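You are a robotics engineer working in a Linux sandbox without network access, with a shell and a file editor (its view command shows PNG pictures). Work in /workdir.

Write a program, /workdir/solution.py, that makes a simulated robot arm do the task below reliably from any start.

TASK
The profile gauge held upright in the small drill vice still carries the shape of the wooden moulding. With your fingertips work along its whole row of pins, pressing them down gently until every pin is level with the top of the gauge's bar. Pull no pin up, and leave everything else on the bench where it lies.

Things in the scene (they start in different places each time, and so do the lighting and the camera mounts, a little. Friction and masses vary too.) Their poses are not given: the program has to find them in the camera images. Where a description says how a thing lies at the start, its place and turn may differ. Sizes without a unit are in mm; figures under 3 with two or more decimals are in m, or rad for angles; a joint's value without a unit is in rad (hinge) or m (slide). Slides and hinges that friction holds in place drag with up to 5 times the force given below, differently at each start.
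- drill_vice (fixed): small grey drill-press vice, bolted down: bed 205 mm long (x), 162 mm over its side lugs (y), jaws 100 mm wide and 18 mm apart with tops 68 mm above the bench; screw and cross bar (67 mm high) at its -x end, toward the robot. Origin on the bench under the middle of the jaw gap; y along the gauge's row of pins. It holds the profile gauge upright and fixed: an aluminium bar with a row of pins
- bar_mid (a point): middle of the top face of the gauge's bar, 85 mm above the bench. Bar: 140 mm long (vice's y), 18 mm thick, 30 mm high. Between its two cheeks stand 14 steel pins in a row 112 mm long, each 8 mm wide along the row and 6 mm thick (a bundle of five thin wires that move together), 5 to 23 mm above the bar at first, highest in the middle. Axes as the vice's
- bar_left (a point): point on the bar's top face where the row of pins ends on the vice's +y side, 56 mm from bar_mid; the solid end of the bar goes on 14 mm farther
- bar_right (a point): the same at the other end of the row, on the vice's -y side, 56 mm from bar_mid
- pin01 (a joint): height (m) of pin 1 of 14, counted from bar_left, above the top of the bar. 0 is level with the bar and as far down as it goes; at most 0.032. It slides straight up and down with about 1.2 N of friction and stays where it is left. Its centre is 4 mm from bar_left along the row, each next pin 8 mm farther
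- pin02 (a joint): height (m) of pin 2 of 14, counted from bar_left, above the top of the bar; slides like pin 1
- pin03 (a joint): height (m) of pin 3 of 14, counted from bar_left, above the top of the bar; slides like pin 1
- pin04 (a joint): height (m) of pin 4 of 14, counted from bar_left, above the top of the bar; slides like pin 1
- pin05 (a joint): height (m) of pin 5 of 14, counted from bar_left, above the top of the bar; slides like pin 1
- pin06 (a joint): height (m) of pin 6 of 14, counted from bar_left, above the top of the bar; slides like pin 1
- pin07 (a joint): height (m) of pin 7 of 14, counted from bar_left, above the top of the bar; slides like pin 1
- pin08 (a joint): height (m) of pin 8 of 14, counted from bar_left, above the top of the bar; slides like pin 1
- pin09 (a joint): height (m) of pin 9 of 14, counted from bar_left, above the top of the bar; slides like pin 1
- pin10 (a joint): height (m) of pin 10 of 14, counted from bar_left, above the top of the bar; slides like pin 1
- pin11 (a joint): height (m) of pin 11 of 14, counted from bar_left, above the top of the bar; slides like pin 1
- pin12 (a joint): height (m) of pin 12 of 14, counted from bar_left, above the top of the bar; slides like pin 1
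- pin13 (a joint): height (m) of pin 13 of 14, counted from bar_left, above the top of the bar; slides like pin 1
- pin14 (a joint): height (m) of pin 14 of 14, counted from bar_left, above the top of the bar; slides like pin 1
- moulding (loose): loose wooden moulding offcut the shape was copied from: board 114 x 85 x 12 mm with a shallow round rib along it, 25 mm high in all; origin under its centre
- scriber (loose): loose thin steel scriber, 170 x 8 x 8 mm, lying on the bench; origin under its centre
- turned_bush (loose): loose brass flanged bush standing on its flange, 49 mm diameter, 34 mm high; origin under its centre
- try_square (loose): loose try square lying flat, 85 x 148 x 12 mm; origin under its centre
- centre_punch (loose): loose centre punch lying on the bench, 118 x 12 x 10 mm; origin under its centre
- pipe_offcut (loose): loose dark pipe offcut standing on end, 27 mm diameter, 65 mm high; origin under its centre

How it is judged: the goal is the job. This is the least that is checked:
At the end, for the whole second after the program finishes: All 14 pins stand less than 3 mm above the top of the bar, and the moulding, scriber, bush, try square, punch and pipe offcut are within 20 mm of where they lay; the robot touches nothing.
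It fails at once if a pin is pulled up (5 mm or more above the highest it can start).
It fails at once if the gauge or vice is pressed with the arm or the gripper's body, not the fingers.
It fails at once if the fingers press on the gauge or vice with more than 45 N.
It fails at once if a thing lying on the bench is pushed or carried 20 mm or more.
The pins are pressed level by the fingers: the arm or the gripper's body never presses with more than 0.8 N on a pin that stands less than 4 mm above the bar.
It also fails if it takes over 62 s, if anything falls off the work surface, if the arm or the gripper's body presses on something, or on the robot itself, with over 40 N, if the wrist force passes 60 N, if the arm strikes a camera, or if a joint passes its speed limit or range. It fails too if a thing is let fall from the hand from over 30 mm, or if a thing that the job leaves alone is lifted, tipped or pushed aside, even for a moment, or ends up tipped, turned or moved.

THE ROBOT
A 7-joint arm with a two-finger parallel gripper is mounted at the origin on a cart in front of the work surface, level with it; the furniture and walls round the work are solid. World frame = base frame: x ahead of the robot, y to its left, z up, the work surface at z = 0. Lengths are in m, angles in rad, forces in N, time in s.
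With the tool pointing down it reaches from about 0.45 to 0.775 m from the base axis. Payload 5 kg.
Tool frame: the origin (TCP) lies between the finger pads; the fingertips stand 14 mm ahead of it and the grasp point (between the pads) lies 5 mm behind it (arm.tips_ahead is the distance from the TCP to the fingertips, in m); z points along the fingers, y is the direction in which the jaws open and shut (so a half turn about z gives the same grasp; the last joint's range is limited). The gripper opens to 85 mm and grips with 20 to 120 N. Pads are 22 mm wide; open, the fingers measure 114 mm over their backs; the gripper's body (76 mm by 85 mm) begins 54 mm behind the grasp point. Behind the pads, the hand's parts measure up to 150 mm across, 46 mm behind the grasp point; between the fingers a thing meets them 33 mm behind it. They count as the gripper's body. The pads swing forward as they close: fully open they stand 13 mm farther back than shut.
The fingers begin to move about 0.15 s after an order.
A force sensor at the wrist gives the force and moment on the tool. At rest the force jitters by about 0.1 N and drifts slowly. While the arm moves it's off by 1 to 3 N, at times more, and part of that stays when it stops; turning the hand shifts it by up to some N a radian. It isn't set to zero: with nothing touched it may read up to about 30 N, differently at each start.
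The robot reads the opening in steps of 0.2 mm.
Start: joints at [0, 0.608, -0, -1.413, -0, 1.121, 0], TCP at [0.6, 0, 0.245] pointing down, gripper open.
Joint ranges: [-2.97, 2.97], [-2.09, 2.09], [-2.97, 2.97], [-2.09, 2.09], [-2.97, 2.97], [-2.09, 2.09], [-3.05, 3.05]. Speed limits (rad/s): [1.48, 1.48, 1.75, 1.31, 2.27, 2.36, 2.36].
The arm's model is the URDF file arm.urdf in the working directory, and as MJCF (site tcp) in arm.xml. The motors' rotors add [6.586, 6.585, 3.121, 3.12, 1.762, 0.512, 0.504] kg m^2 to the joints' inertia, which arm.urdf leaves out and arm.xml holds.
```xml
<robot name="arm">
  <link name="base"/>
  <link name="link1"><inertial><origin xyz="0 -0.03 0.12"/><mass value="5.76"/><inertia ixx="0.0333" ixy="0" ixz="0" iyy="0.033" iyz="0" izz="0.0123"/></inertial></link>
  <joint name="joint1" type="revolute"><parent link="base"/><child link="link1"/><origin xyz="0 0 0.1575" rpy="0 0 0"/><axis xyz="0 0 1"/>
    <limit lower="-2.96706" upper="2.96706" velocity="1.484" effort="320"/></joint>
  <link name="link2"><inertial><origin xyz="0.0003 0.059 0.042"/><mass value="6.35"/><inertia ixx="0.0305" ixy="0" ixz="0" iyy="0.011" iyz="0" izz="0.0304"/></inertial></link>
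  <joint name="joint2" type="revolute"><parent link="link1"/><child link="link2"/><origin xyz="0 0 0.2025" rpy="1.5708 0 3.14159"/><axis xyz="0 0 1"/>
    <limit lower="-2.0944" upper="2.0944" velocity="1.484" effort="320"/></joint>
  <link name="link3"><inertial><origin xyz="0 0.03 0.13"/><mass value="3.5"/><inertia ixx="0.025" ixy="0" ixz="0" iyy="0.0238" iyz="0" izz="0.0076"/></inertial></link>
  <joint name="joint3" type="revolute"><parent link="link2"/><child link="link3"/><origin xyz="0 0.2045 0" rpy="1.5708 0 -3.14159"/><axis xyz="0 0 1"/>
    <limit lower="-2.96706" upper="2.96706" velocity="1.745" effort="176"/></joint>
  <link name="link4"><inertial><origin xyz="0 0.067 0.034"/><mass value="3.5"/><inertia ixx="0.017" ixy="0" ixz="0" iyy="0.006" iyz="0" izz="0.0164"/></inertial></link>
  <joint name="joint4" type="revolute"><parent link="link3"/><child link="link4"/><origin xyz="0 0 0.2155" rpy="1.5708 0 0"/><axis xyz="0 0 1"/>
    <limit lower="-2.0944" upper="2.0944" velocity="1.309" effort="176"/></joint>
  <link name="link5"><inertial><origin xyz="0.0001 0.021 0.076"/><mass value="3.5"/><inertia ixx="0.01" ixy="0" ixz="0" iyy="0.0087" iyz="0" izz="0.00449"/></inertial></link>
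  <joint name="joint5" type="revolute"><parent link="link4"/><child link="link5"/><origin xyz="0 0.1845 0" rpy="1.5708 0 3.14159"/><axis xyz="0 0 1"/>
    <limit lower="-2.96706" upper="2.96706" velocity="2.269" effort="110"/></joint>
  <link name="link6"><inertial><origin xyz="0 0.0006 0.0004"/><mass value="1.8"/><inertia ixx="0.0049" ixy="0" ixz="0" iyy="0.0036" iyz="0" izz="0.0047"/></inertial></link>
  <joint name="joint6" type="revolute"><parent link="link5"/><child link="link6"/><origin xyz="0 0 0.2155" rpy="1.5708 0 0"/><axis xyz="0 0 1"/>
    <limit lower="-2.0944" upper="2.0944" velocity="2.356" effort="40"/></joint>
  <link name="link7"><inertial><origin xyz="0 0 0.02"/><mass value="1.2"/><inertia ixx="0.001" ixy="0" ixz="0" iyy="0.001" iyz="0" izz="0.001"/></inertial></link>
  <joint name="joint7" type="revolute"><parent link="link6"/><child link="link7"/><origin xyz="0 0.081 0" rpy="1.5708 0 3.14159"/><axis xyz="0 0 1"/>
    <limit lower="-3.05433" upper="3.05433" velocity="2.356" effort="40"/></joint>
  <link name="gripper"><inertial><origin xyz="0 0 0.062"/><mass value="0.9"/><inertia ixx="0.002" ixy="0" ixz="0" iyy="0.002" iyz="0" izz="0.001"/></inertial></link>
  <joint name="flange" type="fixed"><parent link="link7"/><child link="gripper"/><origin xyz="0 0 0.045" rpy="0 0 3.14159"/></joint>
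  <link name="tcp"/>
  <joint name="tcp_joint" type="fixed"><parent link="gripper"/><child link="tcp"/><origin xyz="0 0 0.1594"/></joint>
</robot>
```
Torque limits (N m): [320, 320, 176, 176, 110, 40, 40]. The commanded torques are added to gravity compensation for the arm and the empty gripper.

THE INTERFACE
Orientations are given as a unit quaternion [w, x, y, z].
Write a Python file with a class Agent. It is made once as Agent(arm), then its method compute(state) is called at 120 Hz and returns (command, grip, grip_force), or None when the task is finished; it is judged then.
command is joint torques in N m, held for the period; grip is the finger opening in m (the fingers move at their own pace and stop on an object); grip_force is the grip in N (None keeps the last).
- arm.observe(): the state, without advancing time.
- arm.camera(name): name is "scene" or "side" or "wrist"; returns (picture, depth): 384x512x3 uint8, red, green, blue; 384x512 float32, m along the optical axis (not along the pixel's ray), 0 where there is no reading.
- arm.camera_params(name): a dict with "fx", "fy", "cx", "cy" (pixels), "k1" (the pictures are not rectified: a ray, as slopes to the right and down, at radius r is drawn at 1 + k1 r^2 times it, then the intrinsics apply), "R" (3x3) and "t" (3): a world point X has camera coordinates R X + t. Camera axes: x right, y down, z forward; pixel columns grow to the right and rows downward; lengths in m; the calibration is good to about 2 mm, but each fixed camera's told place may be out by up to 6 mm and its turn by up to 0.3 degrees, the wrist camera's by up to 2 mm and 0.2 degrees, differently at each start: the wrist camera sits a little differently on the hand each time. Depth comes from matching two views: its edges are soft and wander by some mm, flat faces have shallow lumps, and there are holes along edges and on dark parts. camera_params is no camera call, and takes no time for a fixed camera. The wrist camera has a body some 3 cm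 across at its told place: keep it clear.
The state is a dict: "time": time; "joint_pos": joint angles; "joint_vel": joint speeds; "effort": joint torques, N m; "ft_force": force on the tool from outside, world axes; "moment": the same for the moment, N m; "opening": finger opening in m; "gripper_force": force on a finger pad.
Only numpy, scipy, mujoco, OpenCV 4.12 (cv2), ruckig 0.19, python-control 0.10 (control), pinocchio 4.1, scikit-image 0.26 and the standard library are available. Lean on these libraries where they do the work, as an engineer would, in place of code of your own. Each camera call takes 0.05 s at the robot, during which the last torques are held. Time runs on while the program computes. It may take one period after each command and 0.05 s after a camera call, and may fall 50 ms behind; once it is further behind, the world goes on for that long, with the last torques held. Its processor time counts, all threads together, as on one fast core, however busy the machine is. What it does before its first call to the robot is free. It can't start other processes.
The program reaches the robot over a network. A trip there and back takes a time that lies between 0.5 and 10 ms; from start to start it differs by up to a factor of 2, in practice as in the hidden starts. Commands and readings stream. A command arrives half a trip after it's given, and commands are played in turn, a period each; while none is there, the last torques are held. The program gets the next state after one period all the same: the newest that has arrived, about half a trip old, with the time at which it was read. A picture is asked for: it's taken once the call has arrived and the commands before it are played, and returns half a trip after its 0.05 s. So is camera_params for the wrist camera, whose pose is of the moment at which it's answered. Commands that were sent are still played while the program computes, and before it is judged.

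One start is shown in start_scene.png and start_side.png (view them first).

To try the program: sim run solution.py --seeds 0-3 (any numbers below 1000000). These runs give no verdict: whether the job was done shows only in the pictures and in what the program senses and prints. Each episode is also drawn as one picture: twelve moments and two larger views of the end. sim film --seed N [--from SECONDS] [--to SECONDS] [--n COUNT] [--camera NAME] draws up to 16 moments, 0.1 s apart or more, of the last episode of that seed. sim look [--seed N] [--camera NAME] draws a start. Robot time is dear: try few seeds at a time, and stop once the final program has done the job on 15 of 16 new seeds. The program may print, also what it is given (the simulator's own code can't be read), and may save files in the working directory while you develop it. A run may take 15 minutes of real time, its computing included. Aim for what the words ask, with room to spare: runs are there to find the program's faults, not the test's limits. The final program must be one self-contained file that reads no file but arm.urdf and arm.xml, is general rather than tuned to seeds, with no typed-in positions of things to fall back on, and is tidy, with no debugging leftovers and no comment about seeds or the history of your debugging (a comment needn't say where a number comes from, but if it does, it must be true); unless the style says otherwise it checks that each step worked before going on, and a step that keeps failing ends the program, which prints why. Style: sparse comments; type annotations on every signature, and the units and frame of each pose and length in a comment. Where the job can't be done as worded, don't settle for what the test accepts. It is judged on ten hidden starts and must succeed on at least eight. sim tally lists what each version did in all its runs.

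View /workdir/start_scene.png

View /workdir/start_side.png

```bash
cd /workdir; ls -la; cat arm.xml; sim --help; sim run --help; nproc
```

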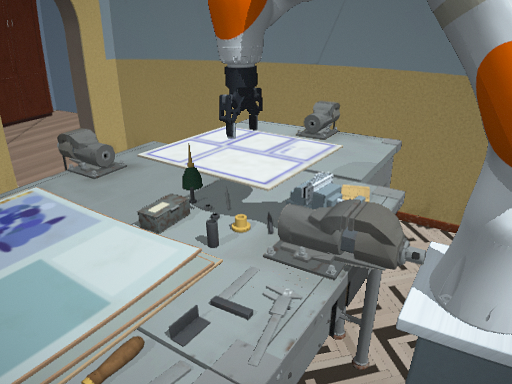

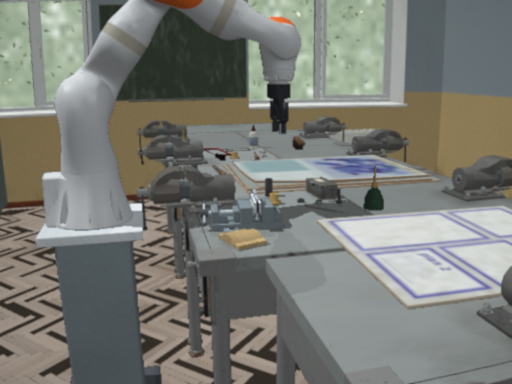

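```text
total 548
drwxr-xr-x  3 agent agent   4096 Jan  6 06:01 .
drwxr-xr-x 23 root  root    4096 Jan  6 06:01 ..
-rw-r--r--  1 agent agent   3293 Jan  1  1970 arm.urdf
-rw-r--r--  1 agent agent   2247 Jan  1  1970 arm.xml
drwxr-xr-x  2 agent agent   4096 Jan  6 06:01 pics
-rw-r--r--  1 agent agent 300472 Jan  1  1970 start_scene.png
-rw-r--r--  1 agent agent 233552 Jan  1  1970 start_side.png
<mujoco model="arm">
  <compiler angle="radian" eulerseq="XYZ"/>
  <worldbody>
    <body name="link1" pos="0 0 0.1575" euler="0 0 0">
      <joint name="joint1" axis="0 0 1" range="-2.96706 2.96706" armature="6.59"/>
      <inertial pos="0 -0.03 0.12" mass="5.76" fullinertia="0.0333 0.033 0.0123 0 0 0"/>
      <body name="link2" pos="0 0 0.2025" euler="1.5708 0 3.14159">
        <joint name="joint2" axis="0 0 1" range="-2.0944 2.0944" armature="6.58"/>
        <inertial pos="0.0003 0.059 0.042" mass="6.35" fullinertia="0.0305 0.011 0.0304 0 0 0"/>
        <body name="link3" pos="0 0.2045 0" euler="1.5708 0 -3.14159">
          <joint name="joint3" axis="0 0 1" range="-2.96706 2.96706" armature="3.12"/>
          <inertial pos="0 0.03 0.13" mass="3.5" fullinertia="0.025 0.0238 0.0076 0 0 0"/>
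          <body name="link4" pos="0 0 0.2155" euler="1.5708 0 0">
            <joint name="joint4" axis="0 0 1" range="-2.0944 2.0944" armature="3.12"/>
            <inertial pos="0 0.067 0.034" mass="3.5" fullinertia="0.017 0.006 0.0164 0 0 0"/>
            <body name="link5" pos="0 0.1845 0" euler="1.5708 0 3.14159">
              <joint name="joint5" axis="0 0 1" range="-2.96706 2.96706" armature="1.76"/>
              <inertial pos="0.0001 0.021 0.076" mass="3.5" fullinertia="0.01 0.0087 0.00449 0 0 0"/>
              <body name="link6" pos="0 0 0.2155" euler="1.5708 0 0">
                <joint name="joint6" axis="0 0 1" range="-2.0944 2.0944" armature="0.512"/>
                <inertial pos="0 0.0006 0.0004" mass="1.8" fullinertia="0.0049 0.0036 0.0047 0 0 0"/>
                <body name="link7" pos="0 0.081 0" euler="1.5708 0 3.14159">
                  <joint name="joint7" axis="0 0 1" range="-3.05433 3.05433" armature="0.504"/>
                  <inertial pos="0 0 0.02" mass="1.2" fullinertia="0.001 0.001 0.001 0 0 0"/>
                  <body name="gripper" pos="0 0 0.045" euler="0 0 3.14159">
                    <inertial pos="0 0 0.062" mass="0.9" diaginertia="0.002 0.002 0.001"/>
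                    <site name="tcp" pos="0 0 0.1594"/>
                  </body>
                </body>
              </body>
            </body>
          </body>
        </body>
      </body>
    </body>
  </worldbody>
</mujoco>usage: sim [-h] {run,look,film,tally} ...

positional arguments:
  {run,look,film,tally}

options:
  -h, --help            show this help message and exit
usage: sim run [-h] [--seeds SEEDS] [--film] program

positional arguments:
  program

options:
  -h, --help     show this help message and exit
  --seeds SEEDS
  --film
4
```

```bash
cd /workdir; sim look --help; sim film --help; for s in 0 1 2; do sim look --seed $s; done; sim look --seed 0 --camera wrist; ls pics
```

```text
usage: sim look [-h] [--seed SEED] [--camera CAMERA]

options:
  -h, --help       show this help message and exit
  --seed SEED
  --camera CAMERA
usage: sim film [-h] [--seed SEED] [--from START] [--to STOP] [--n N]
                [--camera CAMERA]

options:
  -h, --help       show this help message and exit
  --seed SEED
  --from START
  --to STOP
  --n N
  --camera CAMERA
picture: /workdir/pics/look_1.png
picture: /workdir/pics/look_2.png
picture: /workdir/pics/look_3.png
picture: /workdir/pics/look_4.png
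look_1.png
look_2.png
look_3.png
look_4.png
```

View /workdir/pics/look_1.png

View /workdir/pics/look_2.png

View /workdir/pics/look_4.png

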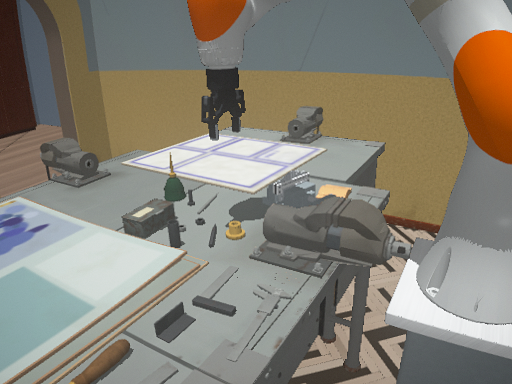

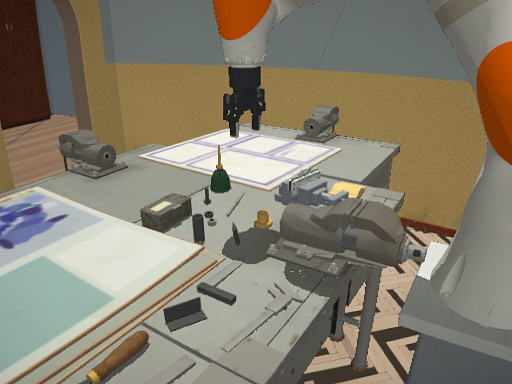

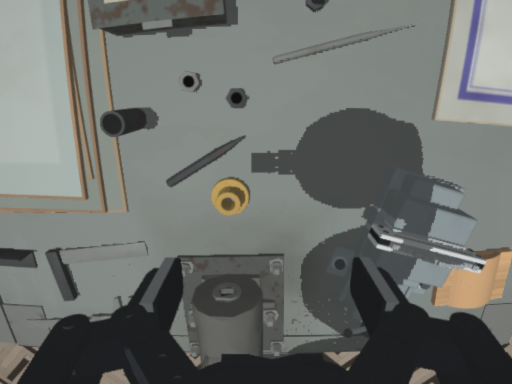

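```bash
cd /workdir; mkdir -p data; cat > probe0.py <<'E'
import numpy as np, pickle, glob
class Agent:
    def __init__(s, arm):
        s.arm=arm
    def compute(s, st):
        d={'st':st}
        for n in ('wrist','scene','side'):
            d[n]=(s.arm.camera(n), s.arm.camera_params(n))
        print(st, d['wrist'][1], d['scene'][1], d['side'][1], s.arm.tips_ahead, [a for a in dir(s.arm) if a[0]!='_'])
        import time
        pickle.dump(d,open('/workdir/data/p0_%d.pkl'%time.time_ns(),'wb'))
        return None
E
sim run probe0.py --seeds 0-3; ls data
```

```text
seed 0: ran (1.56 s, 0.11 s of it while the program computed)
  peaks (forces smoothed over 0.04 s; joint_speed as a share of its limit): {'wrist_N': 0.39, 'joint_speed': 0.01}
  printed:
    {'time': 0.0, 'joint_pos': array([-7.33907848e-06,  6.08341686e-01,  2.22882475e-05, -1.41360453e+00,
            1.90941372e-05,  1.12058028e+00,  1.38391018e-05]), 'joint_vel': array([-9.00474056e-04, -3.70193880e-04, -7.41877891e-04, -2.82315276e-05,
            4.18468306e-04,  1.36717648e-03,  1.36008803e-04]), 'effort': array([-5.94247360e-02, -5.82202657e+01, -4.60636854e-01,  2.38869991e+01,
           -6.49065528e-01,  7.47050702e-03,  6.04120626e-02]), 'ft_force': array([ 2.58421342,  4.7417974 , -7.92815359]), 'moment': array([ 0.08552424, -0.06911296, -0.01564259]), 'gripper_force': 0.0, 'opening': 0.085456} {'fx': 298.8507536330921, 'fy': 298.8507536330921, 'cx': 259.75798415647233, 'cy': 196.18321137408566, 'k1': -0.07946764024801353, 'R': array([[-6.18811730e-05, -9.99999994e-01, -8.82136725e-05],
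           [-9.45771507e-01,  2.98707687e-05,  3.24832658e-01],
           [-3.24832654e-01,  1.03531004e-04, -9.45771503e-01]]), 't': array([0.00251963, 0.52628697, 0.57518274])} {'fx': 381.8688851096006, 'fy': 381.8688851096006, 'cx': 261.2775518938334, 'cy': 194.00580734499053, 'k1': -0.12980132474342002, 'R': array([[-0.86589553, -0.499659  , -0.02378678],
           [-0.17429814,  0.34594309, -0.92192382],
           [ 0.46887641, -0.79414373, -0.38664021]]), 't': array([0.43148899, 0.1853454 , 0.73831001])} {'fx': 487.5217417979412, 'fy': 487.5217417979412, 'cx': 267.27219979102034, 'cy': 187.3406660247695, 'k1': -0.1270513726934392, 'R': array([[ 0.95930524, -0.28146797, -0.02256645],
           [-0.08478015, -0.21087357, -0.9738299 ],
           [ 0.26934326,  0.9361133 , -0.22615501]]), 't': array([-0.54702851,  0.11216434,  1.47570024])} 0.014 ['PlanningError', 'camera', 'camera_params', 'observe', 'tips_ahead']
seed 1: ran (1.62 s, 0.17 s of it while the program computed)
  peaks (forces smoothed over 0.04 s; joint_speed as a share of its limit): {'wrist_N': 0.39, 'joint_speed': 0.01}
  printed:
    {'time': 0.0, 'joint_pos': array([ 1.56119003e-06,  6.08349843e-01,  9.87603229e-06, -1.41361339e+00,
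            2.16083537e-05,  1.12060382e+00, -3.75292888e-06]), 'joint_vel': array([-7.70540099e-04, -4.02081488e-05,  9.53362950e-04,  7.40451395e-04,
            5.30004491e-04,  6.92717796e-04,  3.90573110e-04]), 'effort': array([-5.06178016e-02, -5.81547338e+01, -4.29133253e-01,  2.39650076e+01,
           -5.90690494e-01,  3.26393693e-02,  5.93860085e-02]), 'ft_force': array([ 0.64395349, -4.6809591 , -2.04871113]), 'moment': array([-0.0101357 ,  0.02004689, -0.06891364]), 'gripper_force': 0.0, 'opening': 0.085456} {'fx': 298.8507536330921, 'fy': 298.8507536330921, 'cx': 259.75798415647233, 'cy': 196.18321137408566, 'k1': -0.07946764024801353, 'R': array([[-6.12075086e-05, -9.99999994e-01, -8.75972658e-05],
           [-9.45776184e-01,  2.94353442e-05,  3.24819041e-01],
           [-3.24819037e-01,  1.02728772e-04, -9.45776180e-01]]), 't': array([0.00251948, 0.52629901, 0.57517794])} {'fx': 381.8688851096006, 'fy': 381.8688851096006, 'cx': 261.2775518938334, 'cy': 194.00580734499053, 'k1': -0.12980132474342002, 'R': array([[-0.84504901, -0.53466837, -0.00468015],
           [-0.20627645,  0.33407256, -0.91969862],
           [ 0.49329727, -0.776225  , -0.39259718]]), 't': array([0.47066587, 0.19462471, 0.73375131])} {'fx': 487.5217417979412, 'fy': 487.5217417979412, 'cx': 267.27219979102034, 'cy': 187.3406660247695, 'k1': -0.1270513726934392, 'R': array([[ 0.96238967, -0.27146695, -0.01057453],
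           [-0.0789325 , -0.24215852, -0.96702064],
           [ 0.25995343,  0.93148534, -0.25447842]]), 't': array([-0.55281613,  0.08617131,  1.47886959])} 0.014 ['PlanningError', 'camera', 'camera_params', 'observe', 'tips_ahead']
seed 2: ran (1.67 s, 0.23 s of it while the program computed)
  peaks (forces smoothed over 0.04 s; joint_speed as a share of its limit): {'wrist_N': 0.39, 'joint_speed': 0.01}
  printed:
    {'time': 0.0, 'joint_pos': array([ 1.35409355e-05,  6.08350147e-01,  1.56003249e-05, -1.41360536e+00,
            1.19250751e-05,  1.12061096e+00,  2.17856746e-06]), 'joint_vel': array([ 0.00054197,  0.00031431,  0.00052649, -0.00067601,  0.00042032,
            0.00023934,  0.00011591]), 'effort': array([-6.06069576e-02, -5.82148847e+01, -5.27075943e-01,  2.38862843e+01,
           -6.31112350e-01,  1.19180676e-02, -1.04711085e-02]), 'ft_force': array([-0.19522708, -1.65180578, -6.84643124]), 'moment': array([ 0.11876914, -0.00662274, -0.0033919 ]), 'gripper_force': 0.0, 'opening': 0.085456} {'fx': 298.8507536330921, 'fy': 298.8507536330921, 'cx': 259.75798415647233, 'cy': 196.18321137408566, 'k1': -0.07946764024801353, 'R': array([[-6.08887240e-05, -9.99999994e-01, -8.75332900e-05],
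           [-9.45780542e-01,  2.91560021e-05,  3.24806350e-01],
           [-3.24806346e-01,  1.02564327e-04, -9.45780539e-01]]), 't': array([0.00252194, 0.52631112, 0.57517253])} {'fx': 381.8688851096006, 'fy': 381.8688851096006, 'cx': 261.2775518938334, 'cy': 194.00580734499053, 'k1': -0.12980132474342002, 'R': array([[-0.8512487 , -0.52475748,  0.00228889],
           [-0.2098799 ,  0.33645783, -0.91801229],
           [ 0.4809637 , -0.78193716, -0.39654534]]), 't': array([0.43281653, 0.19965423, 0.73861972])} {'fx': 487.5217417979412, 'fy': 487.5217417979412, 'cx': 267.27219979102034, 'cy': 187.3406660247695, 'k1': -0.1270513726934392, 'R': array([[ 0.96236143, -0.2712195 , -0.01733389],
           [-0.07735795, -0.21222828, -0.97415343],
           [ 0.26053066,  0.9388286 , -0.22522129]]), 't': array([-0.55571479,  0.12879729,  1.47888116])} 0.014 ['PlanningError', 'camera', 'camera_params', 'observe', 'tips_ahead']
seed 3: ran (1.45 s)
  peaks (forces smoothed over 0.04 s; joint_speed as a share of its limit): {'wrist_N': 0.39, 'joint_speed': 0.01}
  printed:
    {'time': 0.0, 'joint_pos': array([ 4.90873750e-06,  6.08348546e-01,  6.71078968e-06, -1.41360637e+00,
            3.35871708e-05,  1.12059913e+00,  4.98507535e-06]), 'joint_vel': array([ 7.81604735e-05,  4.89677695e-04, -1.81346707e-04, -4.69129343e-04,
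           -1.01682676e-05, -5.22381913e-04,  3.50980725e-08]), 'effort': array([ 5.92505898e-03, -5.81869003e+01, -4.92862431e-01,  2.38264371e+01,
           -6.32816061e-01,  4.99544593e-02,  7.30628079e-02]), 'ft_force': array([2.28694084, 0.10140307, 0.42959502]), 'moment': array([-0.00217573, -0.0365007 , -0.00100047]), 'gripper_force': 0.0, 'opening': 0.085456} {'fx': 298.8507536330921, 'fy': 298.8507536330921, 'cx': 259.75798415647233, 'cy': 196.18321137408566, 'k1': -0.07946764024801353, 'R': array([[-6.22952648e-05, -9.99999994e-01, -8.84511079e-05],
           [-9.45767266e-01,  3.01839218e-05,  3.24845005e-01],
           [-3.24845001e-01,  1.03890468e-04, -9.45767262e-01]]), 't': array([0.00252103, 0.52627673, 0.57518641])} {'fx': 381.8688851096006, 'fy': 381.8688851096006, 'cx': 261.2775518938334, 'cy': 194.00580734499053, 'k1': -0.12980132474342002, 'R': array([[-0.84495171, -0.53442994,  0.02100607],
           [-0.22380791,  0.31763078, -0.9214232 ],
           [ 0.48576397, -0.78325943, -0.38799231]]), 't': array([0.44493119, 0.21828563, 0.74142549])} {'fx': 487.5217417979412, 'fy': 487.5217417979412, 'cx': 267.27219979102034, 'cy': 187.3406660247695, 'k1': -0.1270513726934392, 'R': array([[ 0.96133173, -0.27386087,  0.02900927],
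           [-0.03977495, -0.24230572, -0.96938429],
           [ 0.27250553,  0.93074603, -0.24382898]]), 't': array([-0.55876856,  0.07047759,  1.48086713])} 0.014 ['PlanningError', 'camera', 'camera_params', 'observe', 'tips_ahead']
4 run
p0_1799215347898480125.pkl
p0_1799215347967731334.pkl
p0_1799215350106003063.pkl
p0_1799215352720478200.pkl
```

```bash
cd /workdir; cat > viz.py <<'E'
import numpy as np, pickle, glob, cv2
def cloud(dep,p):
    v,u=np.mgrid[:384,:512]
    xd=(u-p['cx'])/p['fx']; yd=(v-p['cy'])/p['fy']
    x,y=xd.copy(),yd.copy()
    for _ in range(10):
        s=1+p['k1']*(x*x+y*y); x,y=xd/s,yd/s
    P=np.stack([x*dep,y*dep,dep],-1)
    return (P-p['t'])@p['R']
def hmap(X,ok,lo=-0.01,hi=0.12):
    h=cv2.applyColorMap((np.clip((X[...,2]-lo)/(hi-lo),0,1)*255).astype(np.uint8),cv2.COLORMAP_TURBO); h[~ok]=0; return h
if __name__=='__main__':
    rows=[]
    for f in sorted(glob.glob('data/p0*')):
        d=pickle.load(open(f,'rb'))
        (im,dep),p=d['wrist']; print(-p['R'].T@p['t'])
        r=[im[...,::-1],hmap(cloud(dep,p),dep>0)]
        (im,dep),p=d['side']
        r+=[hmap(cloud(dep,p),dep>0)]
        rows.append(np.hstack(r))
    cv2.imwrite('pics/a.png',np.vstack(rows))
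E
python viz.py
```

View /workdir/pics/a.png

```text
[0.68458552 0.00244436 0.37303647]
[0.68459466 0.0024476  0.37303801]
[0.68458997 0.0024449  0.37303788]
[0.68458189 0.00244539 0.37303433]
```

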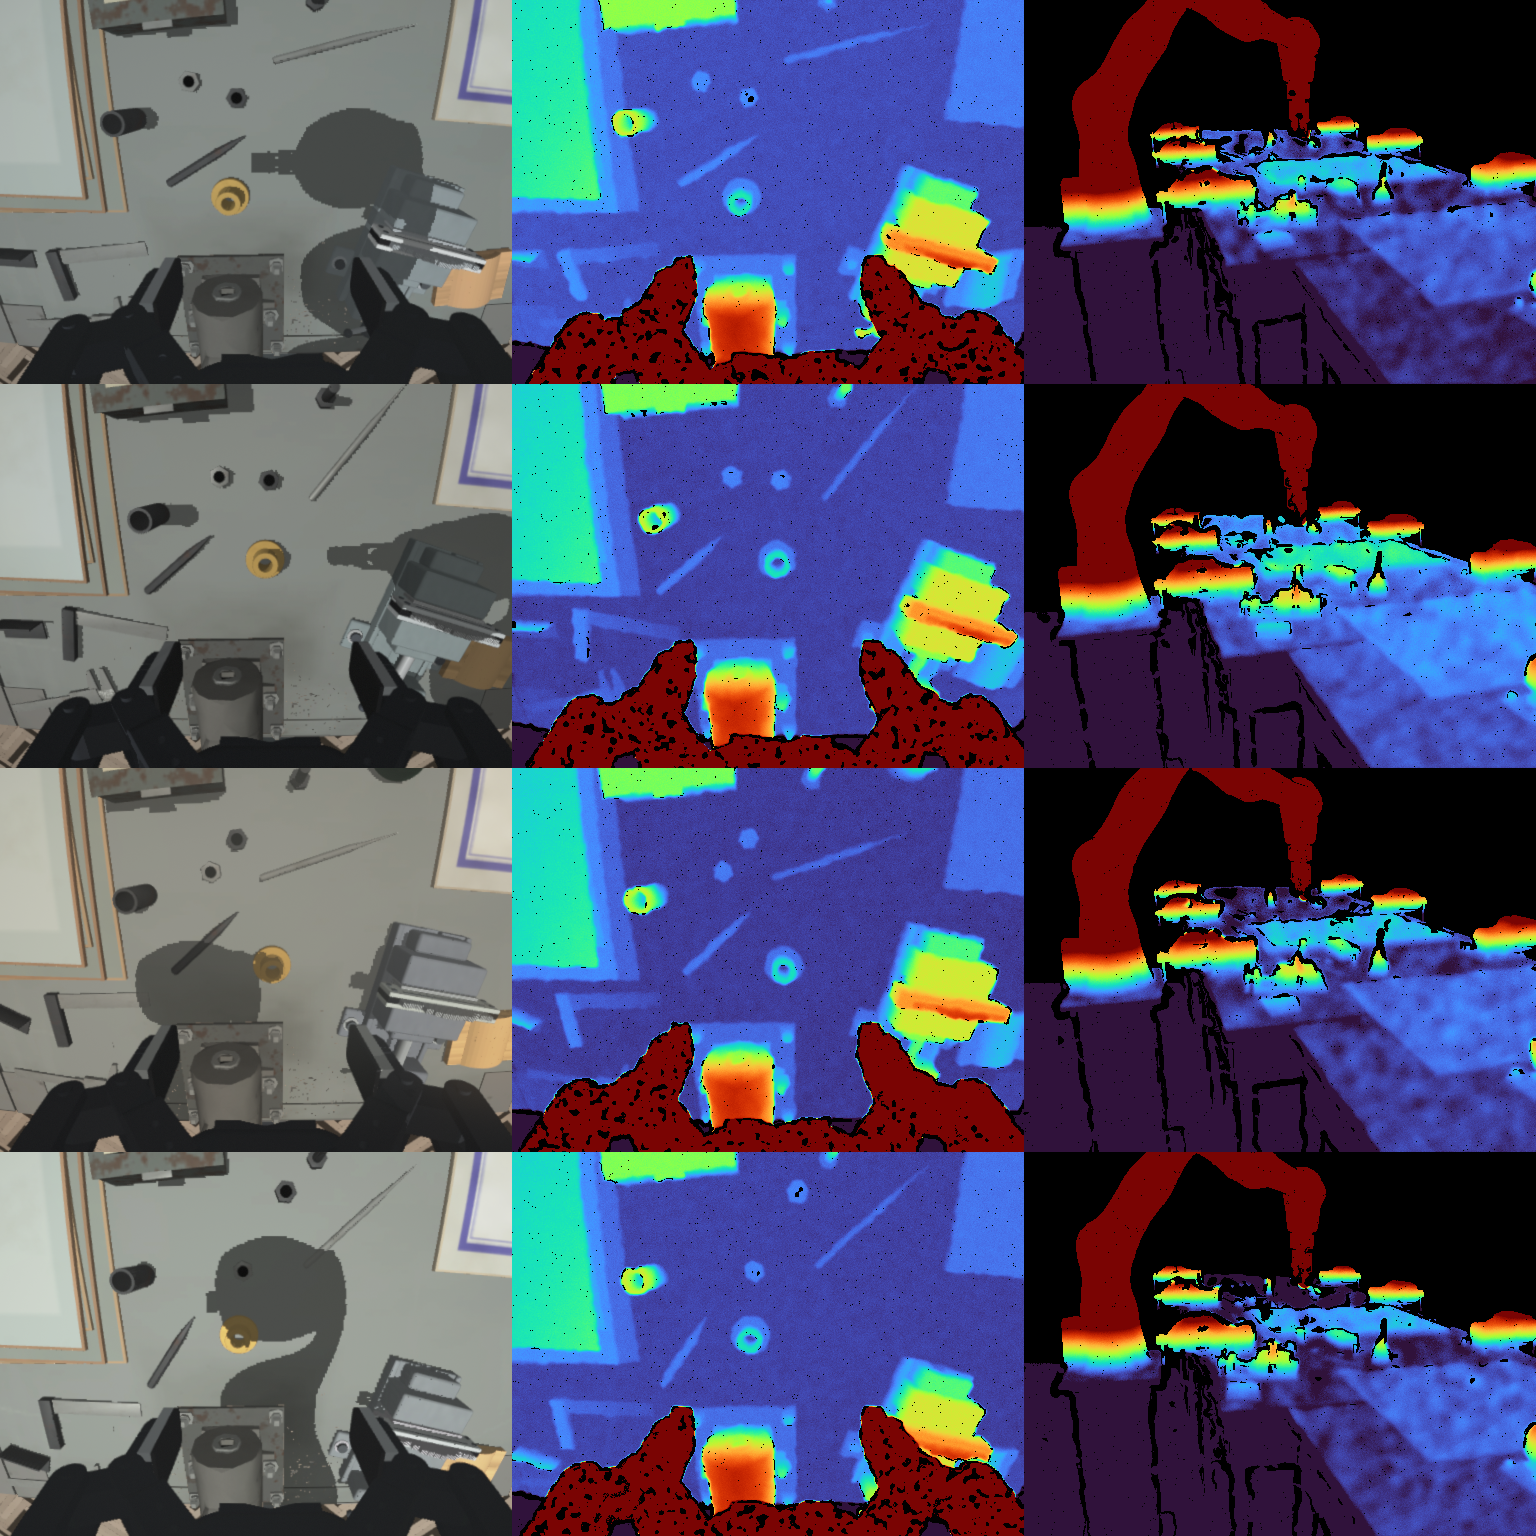

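```bash
cd /workdir; cat > solution.py <<'E'
"""Press the pins of a profile gauge level with its bar, using the shut fingertips.

Units: m, rad, N, s. World frame = robot base frame, bench at z = 0.
A hand pose is [x, y, z, yaw] of the fingertips in the world frame, fingers pointing down;
at yaw 0 the jaws move along world y and the wrist camera is on the +x side.
Gauge frame: origin at the middle of the bar's top face, y along the row, z up.
"""
from __future__ import annotations

from dataclasses import dataclass
from pathlib import Path
from typing import Any, Generator

import cv2
import mujoco
import numpy as np
from ruckig import InputParameter, Ruckig, Synchronization, Trajectory
from scipy.spatial.transform import Rotation

DT = 1 / 120
GRIP_FORCE = 80.0  # N

BAR_TOP = 0.085  # m, world z
JAW_TOP = 0.068  # m, world z
BAR_LENGTH = 0.140  # m, gauge y
BAR_THICKNESS = 0.018  # m, gauge x
JAW_WIDTH = 0.100  # m, gauge y
PIN_PITCH = 0.008  # m, gauge y
PIN_Y = (6.5 - np.arange(14)) * PIN_PITCH  # m, gauge y of pins 1 to 14
PIN_TRAVEL = 0.032  # m, gauge z

Steps = Generator[None, None, Any]


class Failure(Exception):
    """The job cannot go on."""


@dataclass
class Gauge:
    centre: np.ndarray  # m, world x and y of the middle of the bar
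    yaw: float  # rad, about world z

    def axes(self) -> np.ndarray:
        c, s = np.cos(self.yaw), np.sin(self.yaw)
        return np.array([[c, -s], [s, c]])

    def pose(self, x: float, y: float, z: float) -> np.ndarray:
        """World hand pose with the fingertips at (x, y, z): m, gauge frame."""
        return np.array([*(self.centre + self.axes() @ (x, y)), BAR_TOP + z, self.yaw])

    def local(self, points: np.ndarray) -> np.ndarray:
        """World points (m) in the gauge frame (m)."""
        return np.column_stack([(points[:, :2] - self.centre) @ self.axes(), points[:, 2] - BAR_TOP])


def pixel_rays(params: dict[str, Any], shape: tuple[int, int]) -> np.ndarray:
    """Ray of each pixel in the camera frame, scaled to unit depth."""
    v, u = np.indices(shape, dtype=np.float64)
    matrix = np.array([[params["fx"], 0, params["cx"]], [0, params["fy"], params["cy"]], [0, 0, 1]])
    slopes = cv2.undistortPoints(np.dstack([u, v]).reshape(-1, 1, 2), matrix, np.array([params["k1"], 0, 0, 0]))
    return np.column_stack([slopes.reshape(-1, 2), np.ones(u.size)])


def search_gauge(points: np.ndarray) -> Steps:
    """Match the bar between the vice's jaws to world points (m); return the gauge and a score up to 1."""
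    cell, reach = 0.004, 0.09  # m: grid step, half size of the template
    corner, size = np.array([0.25, -0.56]), (160, 280)  # m, world x and y; cells
    points = points[points[:, 2] < 0.16]
    index = np.floor((points[:, :2] - corner) / cell).astype(int)
    inside = np.all((index >= 0) & (index < size), axis=1)
    height = np.full(size, -np.inf)
    np.maximum.at(height, tuple(index[inside].T), points[inside, 2])
    seen = np.isfinite(height)
    split = (BAR_TOP + JAW_TOP) / 2
    bands = [(split, BAR_TOP + PIN_TRAVEL), (JAW_TOP - 0.008, split), (-1.0, JAW_TOP - 0.008)]
    votes = [np.where((height > low) & (height <= high), 1, -1).astype(np.float32) * seen for low, high in bands]
    ticks = np.arange(-round(reach / cell), round(reach / cell) + 1) * cell
    gx, gy = np.meshgrid(ticks, ticks, indexing="ij")
    best = (None, -np.inf)
    for yaw in np.radians(np.arange(-90, 90, 5)):
        yield
        x = np.abs(gx * np.cos(yaw) + gy * np.sin(yaw))
        y = np.abs(gy * np.cos(yaw) - gx * np.sin(yaw))
        bar = (x < BAR_THICKNESS / 2 - 0.002) & (y < BAR_LENGTH / 2)
        jaws = (x > 0.015) & (x < 0.026) & (y < JAW_WIDTH / 2 - 0.004)
        around = (x > 0.016) & (x < 0.035) & (y > JAW_WIDTH / 2 + 0.008) & (y < 0.08)
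        score = sum(cv2.filter2D(vote, -1, (weight * mask / mask.sum()).astype(np.float32),
                                 borderType=cv2.BORDER_CONSTANT)
                    for vote, mask, weight in zip(votes, (bar, jaws, around), (0.5, 0.35, 0.15)))
        peak = np.unravel_index(np.argmax(score), size)
        if score[peak] > best[1]:
            best = (Gauge(corner + (np.array(peak) + 0.5) * cell, float(yaw)), float(score[peak]))
    return best


class Servo:
    """Computed-torque tracking of a hand pose."""

    KP, KD, KI = 500.0, 38.0, 2000.0  # 1/s^2, 1/s, 1/s^3
    BIAS_LIMIT = np.array([8.0, 8.0, 6.0, 6.0, 3.0, 2.0, 2.0])  # N m

    def __init__(self, tips_ahead: float) -> None:
        self.model = mujoco.MjModel.from_xml_path(str(Path(__file__).with_name("arm.xml")))
        self.model.opt.gravity[:] = 0
        self.model.site("tcp").pos[2] += tips_ahead  # m, tool z
        self.model.site_sameframe[:] = 0
        self.data = mujoco.MjData(self.model)
        self.q = np.zeros(7)
        self.dq = np.zeros(7)
        self.bias = np.zeros(7)
        self.down = Rotation.identity()

    def start(self, q: np.ndarray) -> np.ndarray:
        """Take over at joint angles q (rad); return the world hand pose there."""
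        self.q = q.copy()
        position, rotation = self.forward(q)
        self.down = Rotation.from_matrix(np.round(rotation.as_matrix()))
        return np.array([*position, 0.0])

    def forward(self, q: np.ndarray) -> tuple[np.ndarray, Rotation]:
        """Position (m) and rotation of the fingertips in the world frame."""
        self.data.qpos[:] = q
        mujoco.mj_kinematics(self.model, self.data)
        return self.data.site_xpos[0].copy(), Rotation.from_matrix(self.data.site_xmat[0].reshape(3, 3))

    def inverse(self, pose: np.ndarray) -> np.ndarray:
        """Joint angles (rad) for a world hand pose near the last one, with joint 3 left alone."""
        goal = Rotation.from_rotvec([0, 0, pose[3]]) * self.down
        q, jacobian, used = self.q.copy(), np.zeros((6, 7)), [0, 1, 3, 4, 5, 6]
        for _ in range(2):
            position, rotation = self.forward(q)
            mujoco.mj_comPos(self.model, self.data)
            mujoco.mj_jacSite(self.model, self.data, jacobian[:3], jacobian[3:], 0)
            error = np.concatenate([pose[:3] - position, (goal * rotation.inv()).as_rotvec()])
            q[used] += np.linalg.solve(jacobian[:, used], error)
        return q

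    def torque(self, pose: np.ndarray, state: dict[str, Any], integrate: bool) -> np.ndarray:
        """Joint torques (N m) that track a world hand pose."""
        q = self.inverse(pose)
        dq = (q - self.q) / DT
        ddq = np.clip((dq - self.dq) / DT, -6, 6)
        error = self.q - state["joint_pos"]
        acceleration = ddq + self.KP * error + self.KD * (self.dq - state["joint_vel"])
        self.q, self.dq = q, dq
        self.data.qpos[:], self.data.qvel[:] = state["joint_pos"], state["joint_vel"]
        mujoco.mj_forward(self.model, self.data)
        inertia = np.zeros((7, 7))
        for column, unit in zip(inertia, np.eye(7)):
            mujoco.mj_mulM(self.model, self.data, column, unit)
        if integrate:
            self.bias = np.clip(self.bias + self.KI * DT * inertia @ error, -self.BIAS_LIMIT, self.BIAS_LIMIT)
        return inertia @ acceleration + self.data.qfrc_bias + self.bias


class Agent:
    def __init__(self, arm: Any) -> None:
        self.arm = arm
        self.servo = Servo(arm.tips_ahead)
        self.rays = pixel_rays(arm.camera_params("wrist"), (384, 512))
        self.state = arm.observe()
        self.target = self.servo.start(self.state["joint_pos"])  # world hand pose
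        self.integrate = True
        self.steps = self.run()

    def compute(self, state: dict[str, Any]) -> tuple[np.ndarray, float, float] | None:
        self.state = state
        try:
            next(self.steps)
        except StopIteration:
            return None
        return self.servo.torque(self.target, state, self.integrate), 0.0, GRIP_FORCE

    def tips(self) -> np.ndarray:
        """Measured fingertip position: m, world frame."""
        return self.servo.forward(self.state["joint_pos"])[0]

    def wait(self, seconds: float) -> Steps:
        for _ in range(round(seconds / DT)):
            yield

    def move(self, goal: np.ndarray, speed: float = 0.25) -> Steps:
        """Go straight to a world hand pose; speed in m/s."""
        request, path = InputParameter(4), Trajectory(4)
        request.current_position, request.target_position = list(self.target), list(goal)
        request.max_velocity = [speed] * 3 + [0.9]
        request.max_acceleration = [0.8] * 3 + [2.5]
        request.max_jerk = [10.0] * 3 + [25.0]
        request.synchronization = Synchronization.Phase
        Ruckig(4).calculate(request, path)
        for t in np.arange(DT, path.duration + DT, DT):
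            self.target = np.array(path.at_time(min(t, path.duration))[0])
            yield

    def look(self) -> Steps:
        """Return what the wrist camera sees as world points (m)."""
        yield from self.wait(0.3)
        params = self.arm.camera_params("wrist")
        yield
        depth = self.arm.camera("wrist")[1].ravel()
        valid = depth > 0
        points = (self.rays[valid] * depth[valid, None] - params["t"]) @ params["R"]
        yield
        return points
E
cat > tail1.py <<'E'

import pickle, time
Base=Agent
class Agent(Base):
    def run(self):
        tag=time.time_ns(); D={'im':[],'log':[]}; self.D=D
        cam=self.arm.camera
        def snap():
            D['im'].append((self.arm.camera('wrist'),self.arm.camera_params('wrist'),self.target.copy()))
        yield from self.move(self.target+[0,0,0.07,0])
        yield from self.wait(0.5)
        p=yield from self.look(); snap()
        g,s=yield from search_gauge(p)
        print(g,s,self.state['time'],self.state['opening'])
        D['g']=(g.centre,g.yaw)
        for x,z in((-0.04,0.08),(-0.06,0.05),(0,0.05)):
            yield from self.move(g.pose(x,0,z))
            yield from self.wait(0.4); snap(); yield
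            print(self.tips()-self.target[:3],self.servo.bias.round(2))
        pickle.dump(D,open('/workdir/data/p1_%d.pkl'%tag,'wb'))
    def compute(self,st):
        r=super().compute(st)
        self.D['log'].append(np.r_[st['time'],self.target,self.tips(),st['ft_force'],st['opening']])
        return r
E
cat solution.py tail1.py > dev.py; sim run dev.py --seeds 2-3
```

```text
seed 2: stopped at 2.56 s: the force at the wrist passed 60 N (2.56 s, 0.67 s of it while the program computed)
  peaks (forces smoothed over 0.04 s; joint_speed as a share of its limit): {'wrist_N': 62.93, 'joint_speed': 0.62}
seed 3: ran (7.68 s, 0.8 s of it while the program computed)
  peaks (forces smoothed over 0.04 s; joint_speed as a share of its limit): {'wrist_N': 7.47, 'joint_speed': 0.7}
  printed:
    Gauge(centre=array([ 0.46 , -0.206]), yaw=-0.2617993877991494) 0.8629350066184998 2.7 0.0
    [5.96317152e-05 1.48977412e-05 1.05055663e-05] [0.14 0.02 0.03 0.03 0.01 0.   0.  ]
    [-6.74109394e-06  1.95821735e-05 -1.53066056e-06] [-0.   -0.03 -0.    0.04 -0.    0.    0.  ]
    [-1.27195955e-05 -6.48605735e-06 -7.73571354e-07] [-0.05 -0.05 -0.03 -0.08  0.    0.    0.  ]
seed 2 drawn, picture: /workdir/pics/film_6_2.png
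seed 3 drawn, picture: /workdir/pics/film_6_3.png
2 run
```

View /workdir/pics/film_6_2.png

```bash
cd /workdir; cat > v1.py <<'E'
from viz import *
import time, solution as S
d=pickle.load(open(sorted(glob.glob('data/p1*'))[-1],'rb'))
rows=[]
for (im,dep),p,t in d['im']:
    rows.append(np.vstack([im[...,::-1],hmap(cloud(dep,p),dep>0,0.05,0.115)]))
cv2.imwrite('pics/a.png',np.hstack(rows))
L=np.array(d['log']); np.set_printoptions(precision=4,suppress=True,linewidth=200)
for r in L[::12]: print(r[0].round(3),((r[5:8]-r[1:4])*1000).round(2),r[8:].round(2))
print(np.diff(L[:,0]).round(3)[140:230])
(im,dep),p,t=d['im'][0]; P=cloud(dep,p)[dep>0]
g=S.search_gauge(P)
try:
  while 1:
    t=time.process_time(); next(g); print(round((time.process_time()-t)*1000,1),end=' ')
except StopIteration: pass
s=S.Servo(.014); pose=s.start(np.array([0,.608,0,-1.413,0,1.121,0])); st=dict(joint_pos=s.q,joint_vel=s.dq)
t=time.process_time()
for i in range(100): s.torque(pose,st,True)
print('servo',(time.process_time()-t)*10)
E
python v1.py
```

View /workdir/pics/a.png

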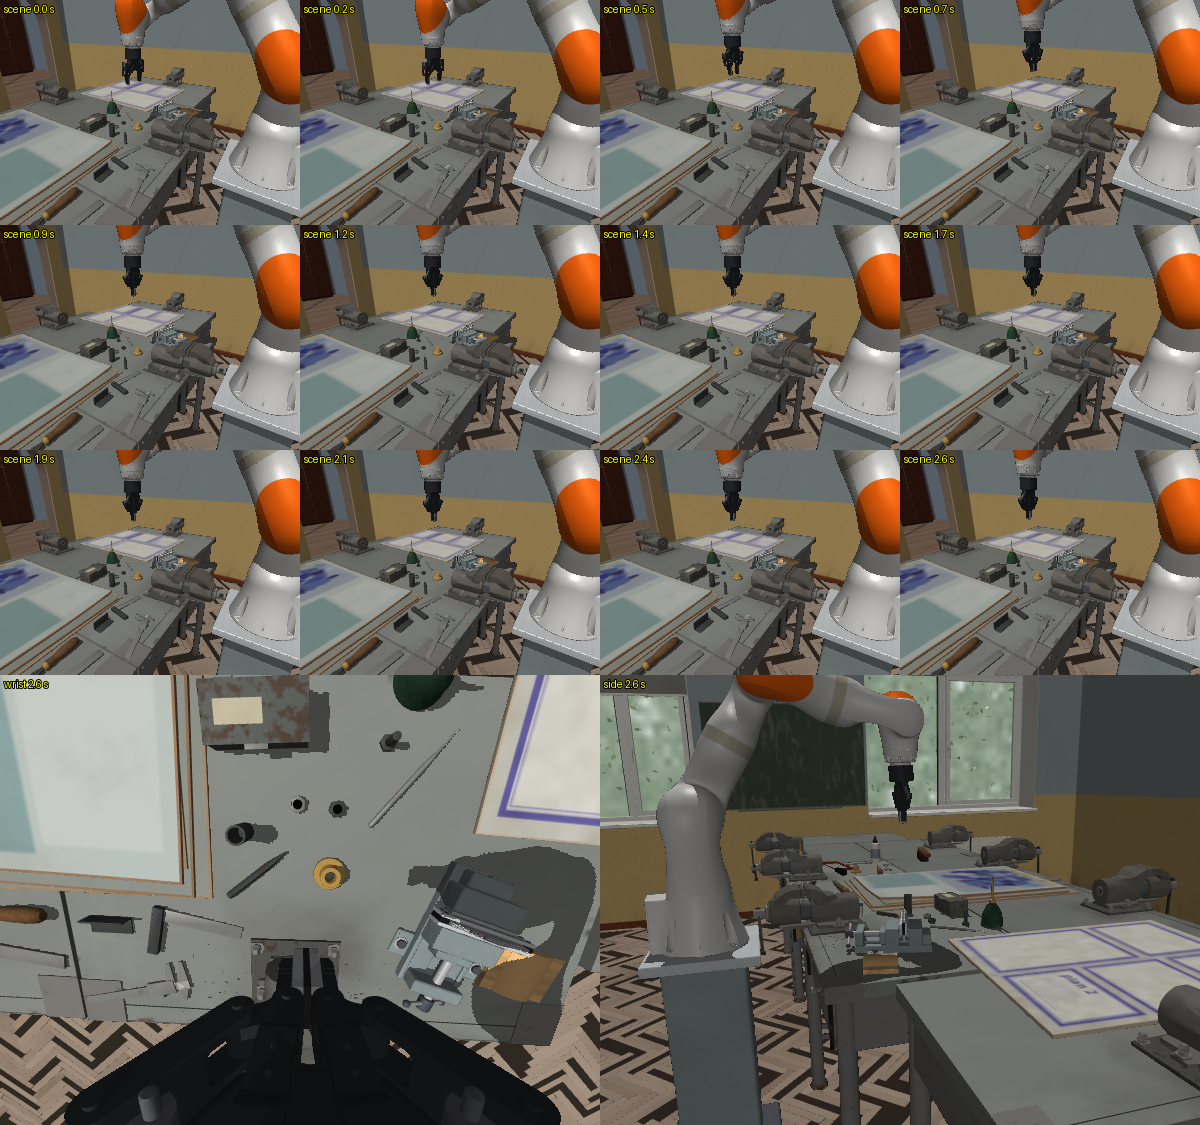

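```text
0.317 [ 0.  0. -0.] [2.09 0.21 0.46 0.09]
0.417 [-0.   -0.01 -0.62] [ 1.88  0.36 -1.94  0.09]
0.517 [ 0.03 -0.01 -1.3 ] [ 1.84 -0.93 -1.62  0.08]
0.617 [ 0.05 -0.02 -1.79] [ 1.91 -0.21 -0.19  0.07]
0.717 [ 0.05 -0.01 -1.39] [2.04 0.63 1.09 0.05]
0.817 [ 0.    0.01 -0.58] [2.43 0.43 1.16 0.04]
0.917 [-0.03  0.01  0.03] [2.05 0.26 1.25 0.02]
1.017 [-0.07 -0.   -0.02] [ 2.29 -0.07 -0.52  0.  ]
1.117 [-0.04 -0.   -0.08] [ 2.48 -0.12 -0.54  0.  ]
1.217 [-0.02 -0.02 -0.05] [ 2.15 -0.15 -0.26  0.  ]
1.317 [-0.01 -0.02 -0.03] [ 2.18 -0.12 -0.33  0.  ]
1.417 [-0.    0.02 -0.01] [ 2.43 -0.02 -0.07  0.  ]
1.517 [ 0.    0.01 -0.01] [ 2.26 -0.08 -0.42  0.  ]
1.617 [-0.    0.02 -0.  ] [ 2.41 -0.04 -0.24  0.  ]
1.717 [-0.    0.   -0.01] [ 2.35 -0.16 -0.18  0.  ]
1.867 [0.02 0.   0.05] [ 2.36 -0.26 -0.31  0.  ]
2.175 [-0.03  0.04 -0.13] [ 2.25 -0.08 -0.79  0.  ]
2.433 [ 0.12 -0.16  0.35] [ 2.65 -0.6   1.27  0.  ]
2.7 [-0.97  0.5  -2.06] [ 0.88  1.65 -7.63  0.  ]
2.8 [ 0.17  0.81 -0.41] [4.08 1.16 1.72 0.  ]
2.9 [1.46 1.13 1.57] [3.44 1.81 0.74 0.  ]
3.0 [2.   1.73 1.99] [3.35 1.59 0.84 0.  ]
3.1 [1.97 1.99 1.84] [ 0.29 -0.27 -0.31  0.  ]
3.2 [1.8  1.98 1.6 ] [ 2.1  -0.32 -0.09  0.  ]
3.3 [1.81 2.04 1.52] [ 2.82 -0.32  0.    0.  ]
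3.4 [1.81 2.09 1.48] [ 1.57 -0.48 -0.17  0.  ]
3.5 [1.81 2.07 1.45] [ 1.57 -0.8   0.05  0.  ]
3.6 [1.2  1.38 0.96] [ 0.12 -1.59 -0.65  0.  ]
3.7 [0.64 0.64 0.46] [ 1.17 -1.6  -1.02  0.  ]
3.8 [ 0.11 -0.    0.01] [ 1.06 -1.33 -1.22  0.  ]
3.9 [ 0.13 -0.01  0.01] [2.33 0.16 0.4  0.  ]
4.0 [0.14 0.06 0.05] [2.31 0.24 0.23 0.  ]
4.1 [0.09 0.06 0.04] [2.03 0.22 0.25 0.  ]
4.2 [0.05 0.04 0.02] [2.45 0.   0.33 0.  ]
4.35 [ 0.06 -0.    0.01] [2.17 0.12 0.06 0.  ]
4.45 [ 0.44 -0.11  0.65] [ 2.98 -0.31  2.51  0.  ]
4.55 [ 0.71 -0.18  1.2 ] [2.75 0.4  1.14 0.  ]
4.65 [ 0.37 -0.08  0.72] [ 1.35  0.5  -1.1   0.  ]
4.75 [-0.09  0.03 -0.09] [ 1.42  0.26 -1.5   0.  ]
4.85 [ 0.    0.   -0.06] [2.09 0.09 0.15 0.  ]
4.95 [ 0.07 -0.02  0.04] [1.91 0.12 0.35 0.  ]
5.05 [ 0.05 -0.02  0.03] [ 2.19 -0.02  0.16  0.  ]
5.15 [ 0.02 -0.01  0.02] [2.19 0.04 0.07 0.  ]
5.308 [-0.04  0.03 -0.01] [1.95 0.25 0.07 0.  ]
5.408 [-0.7   0.19  0.01] [0.5  0.4  0.18 0.  ]
5.508 [-1.39  0.37  0.01] [ 0.4   0.3  -0.73  0.  ]
5.608 [-1.56  0.43  0.  ] [ 2.58 -0.25  0.3   0.  ]
5.708 [-0.86  0.25 -0.01] [3.68 0.34 1.34 0.  ]
5.808 [-0.15  0.05 -0.  ] [ 3.97 -0.56  0.21  0.  ]
5.908 [ 0.12 -0.02  0.01] [ 2.27 -0.08 -0.14  0.  ]
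6.008 [-0.05 -0.    0.01] [ 2.11 -0.01 -0.13  0.  ]
6.108 [-0.06  0.01  0.01] [ 2.08 -0.03 -0.01  0.  ]
6.208 [-0.03  0.01  0.  ] [ 2.13 -0.3  -0.04  0.  ]
6.308 [-0.02  0.02  0.01] [2.16 0.03 0.07 0.  ]
[0.008 0.008 0.008 0.008 0.008 0.008 0.008 0.008 0.008 0.008 0.008 0.008 0.008 0.008 0.008 0.008 0.008 0.008 0.008 0.008 0.008 0.008 0.008 0.008 0.008 0.008 0.008 0.008 0.008 0.008 0.008 0.008 0.008
 0.008 0.008 0.008 0.008 0.008 0.008 0.058 0.058 0.058 0.008 0.008 0.008 0.008 0.067 0.008 0.008 0.008 0.058 0.008 0.008 0.058 0.008 0.008 0.008 0.008 0.067 0.008 0.008 0.008 0.058 0.008 0.008 0.008
 0.067 0.008 0.008 0.008 0.067 0.008 0.008 0.008 0.058 0.008 0.008 0.008 0.008 0.008 0.008 0.008 0.008 0.008 0.008 0.008 0.008 0.008 0.008 0.008]
24.8 36.1 35.2 34.8 35.2 35.1 36.1 36.2 36.3 36.8 35.0 35.0 37.0 36.9 36.6 38.2 39.4 36.9 37.0 37.0 37.3 36.7 34.8 35.5 34.1 37.1 38.3 36.3 36.3 35.0 33.5 33.8 32.8 32.9 33.7 34.1 servo 0.34878465999999886
```

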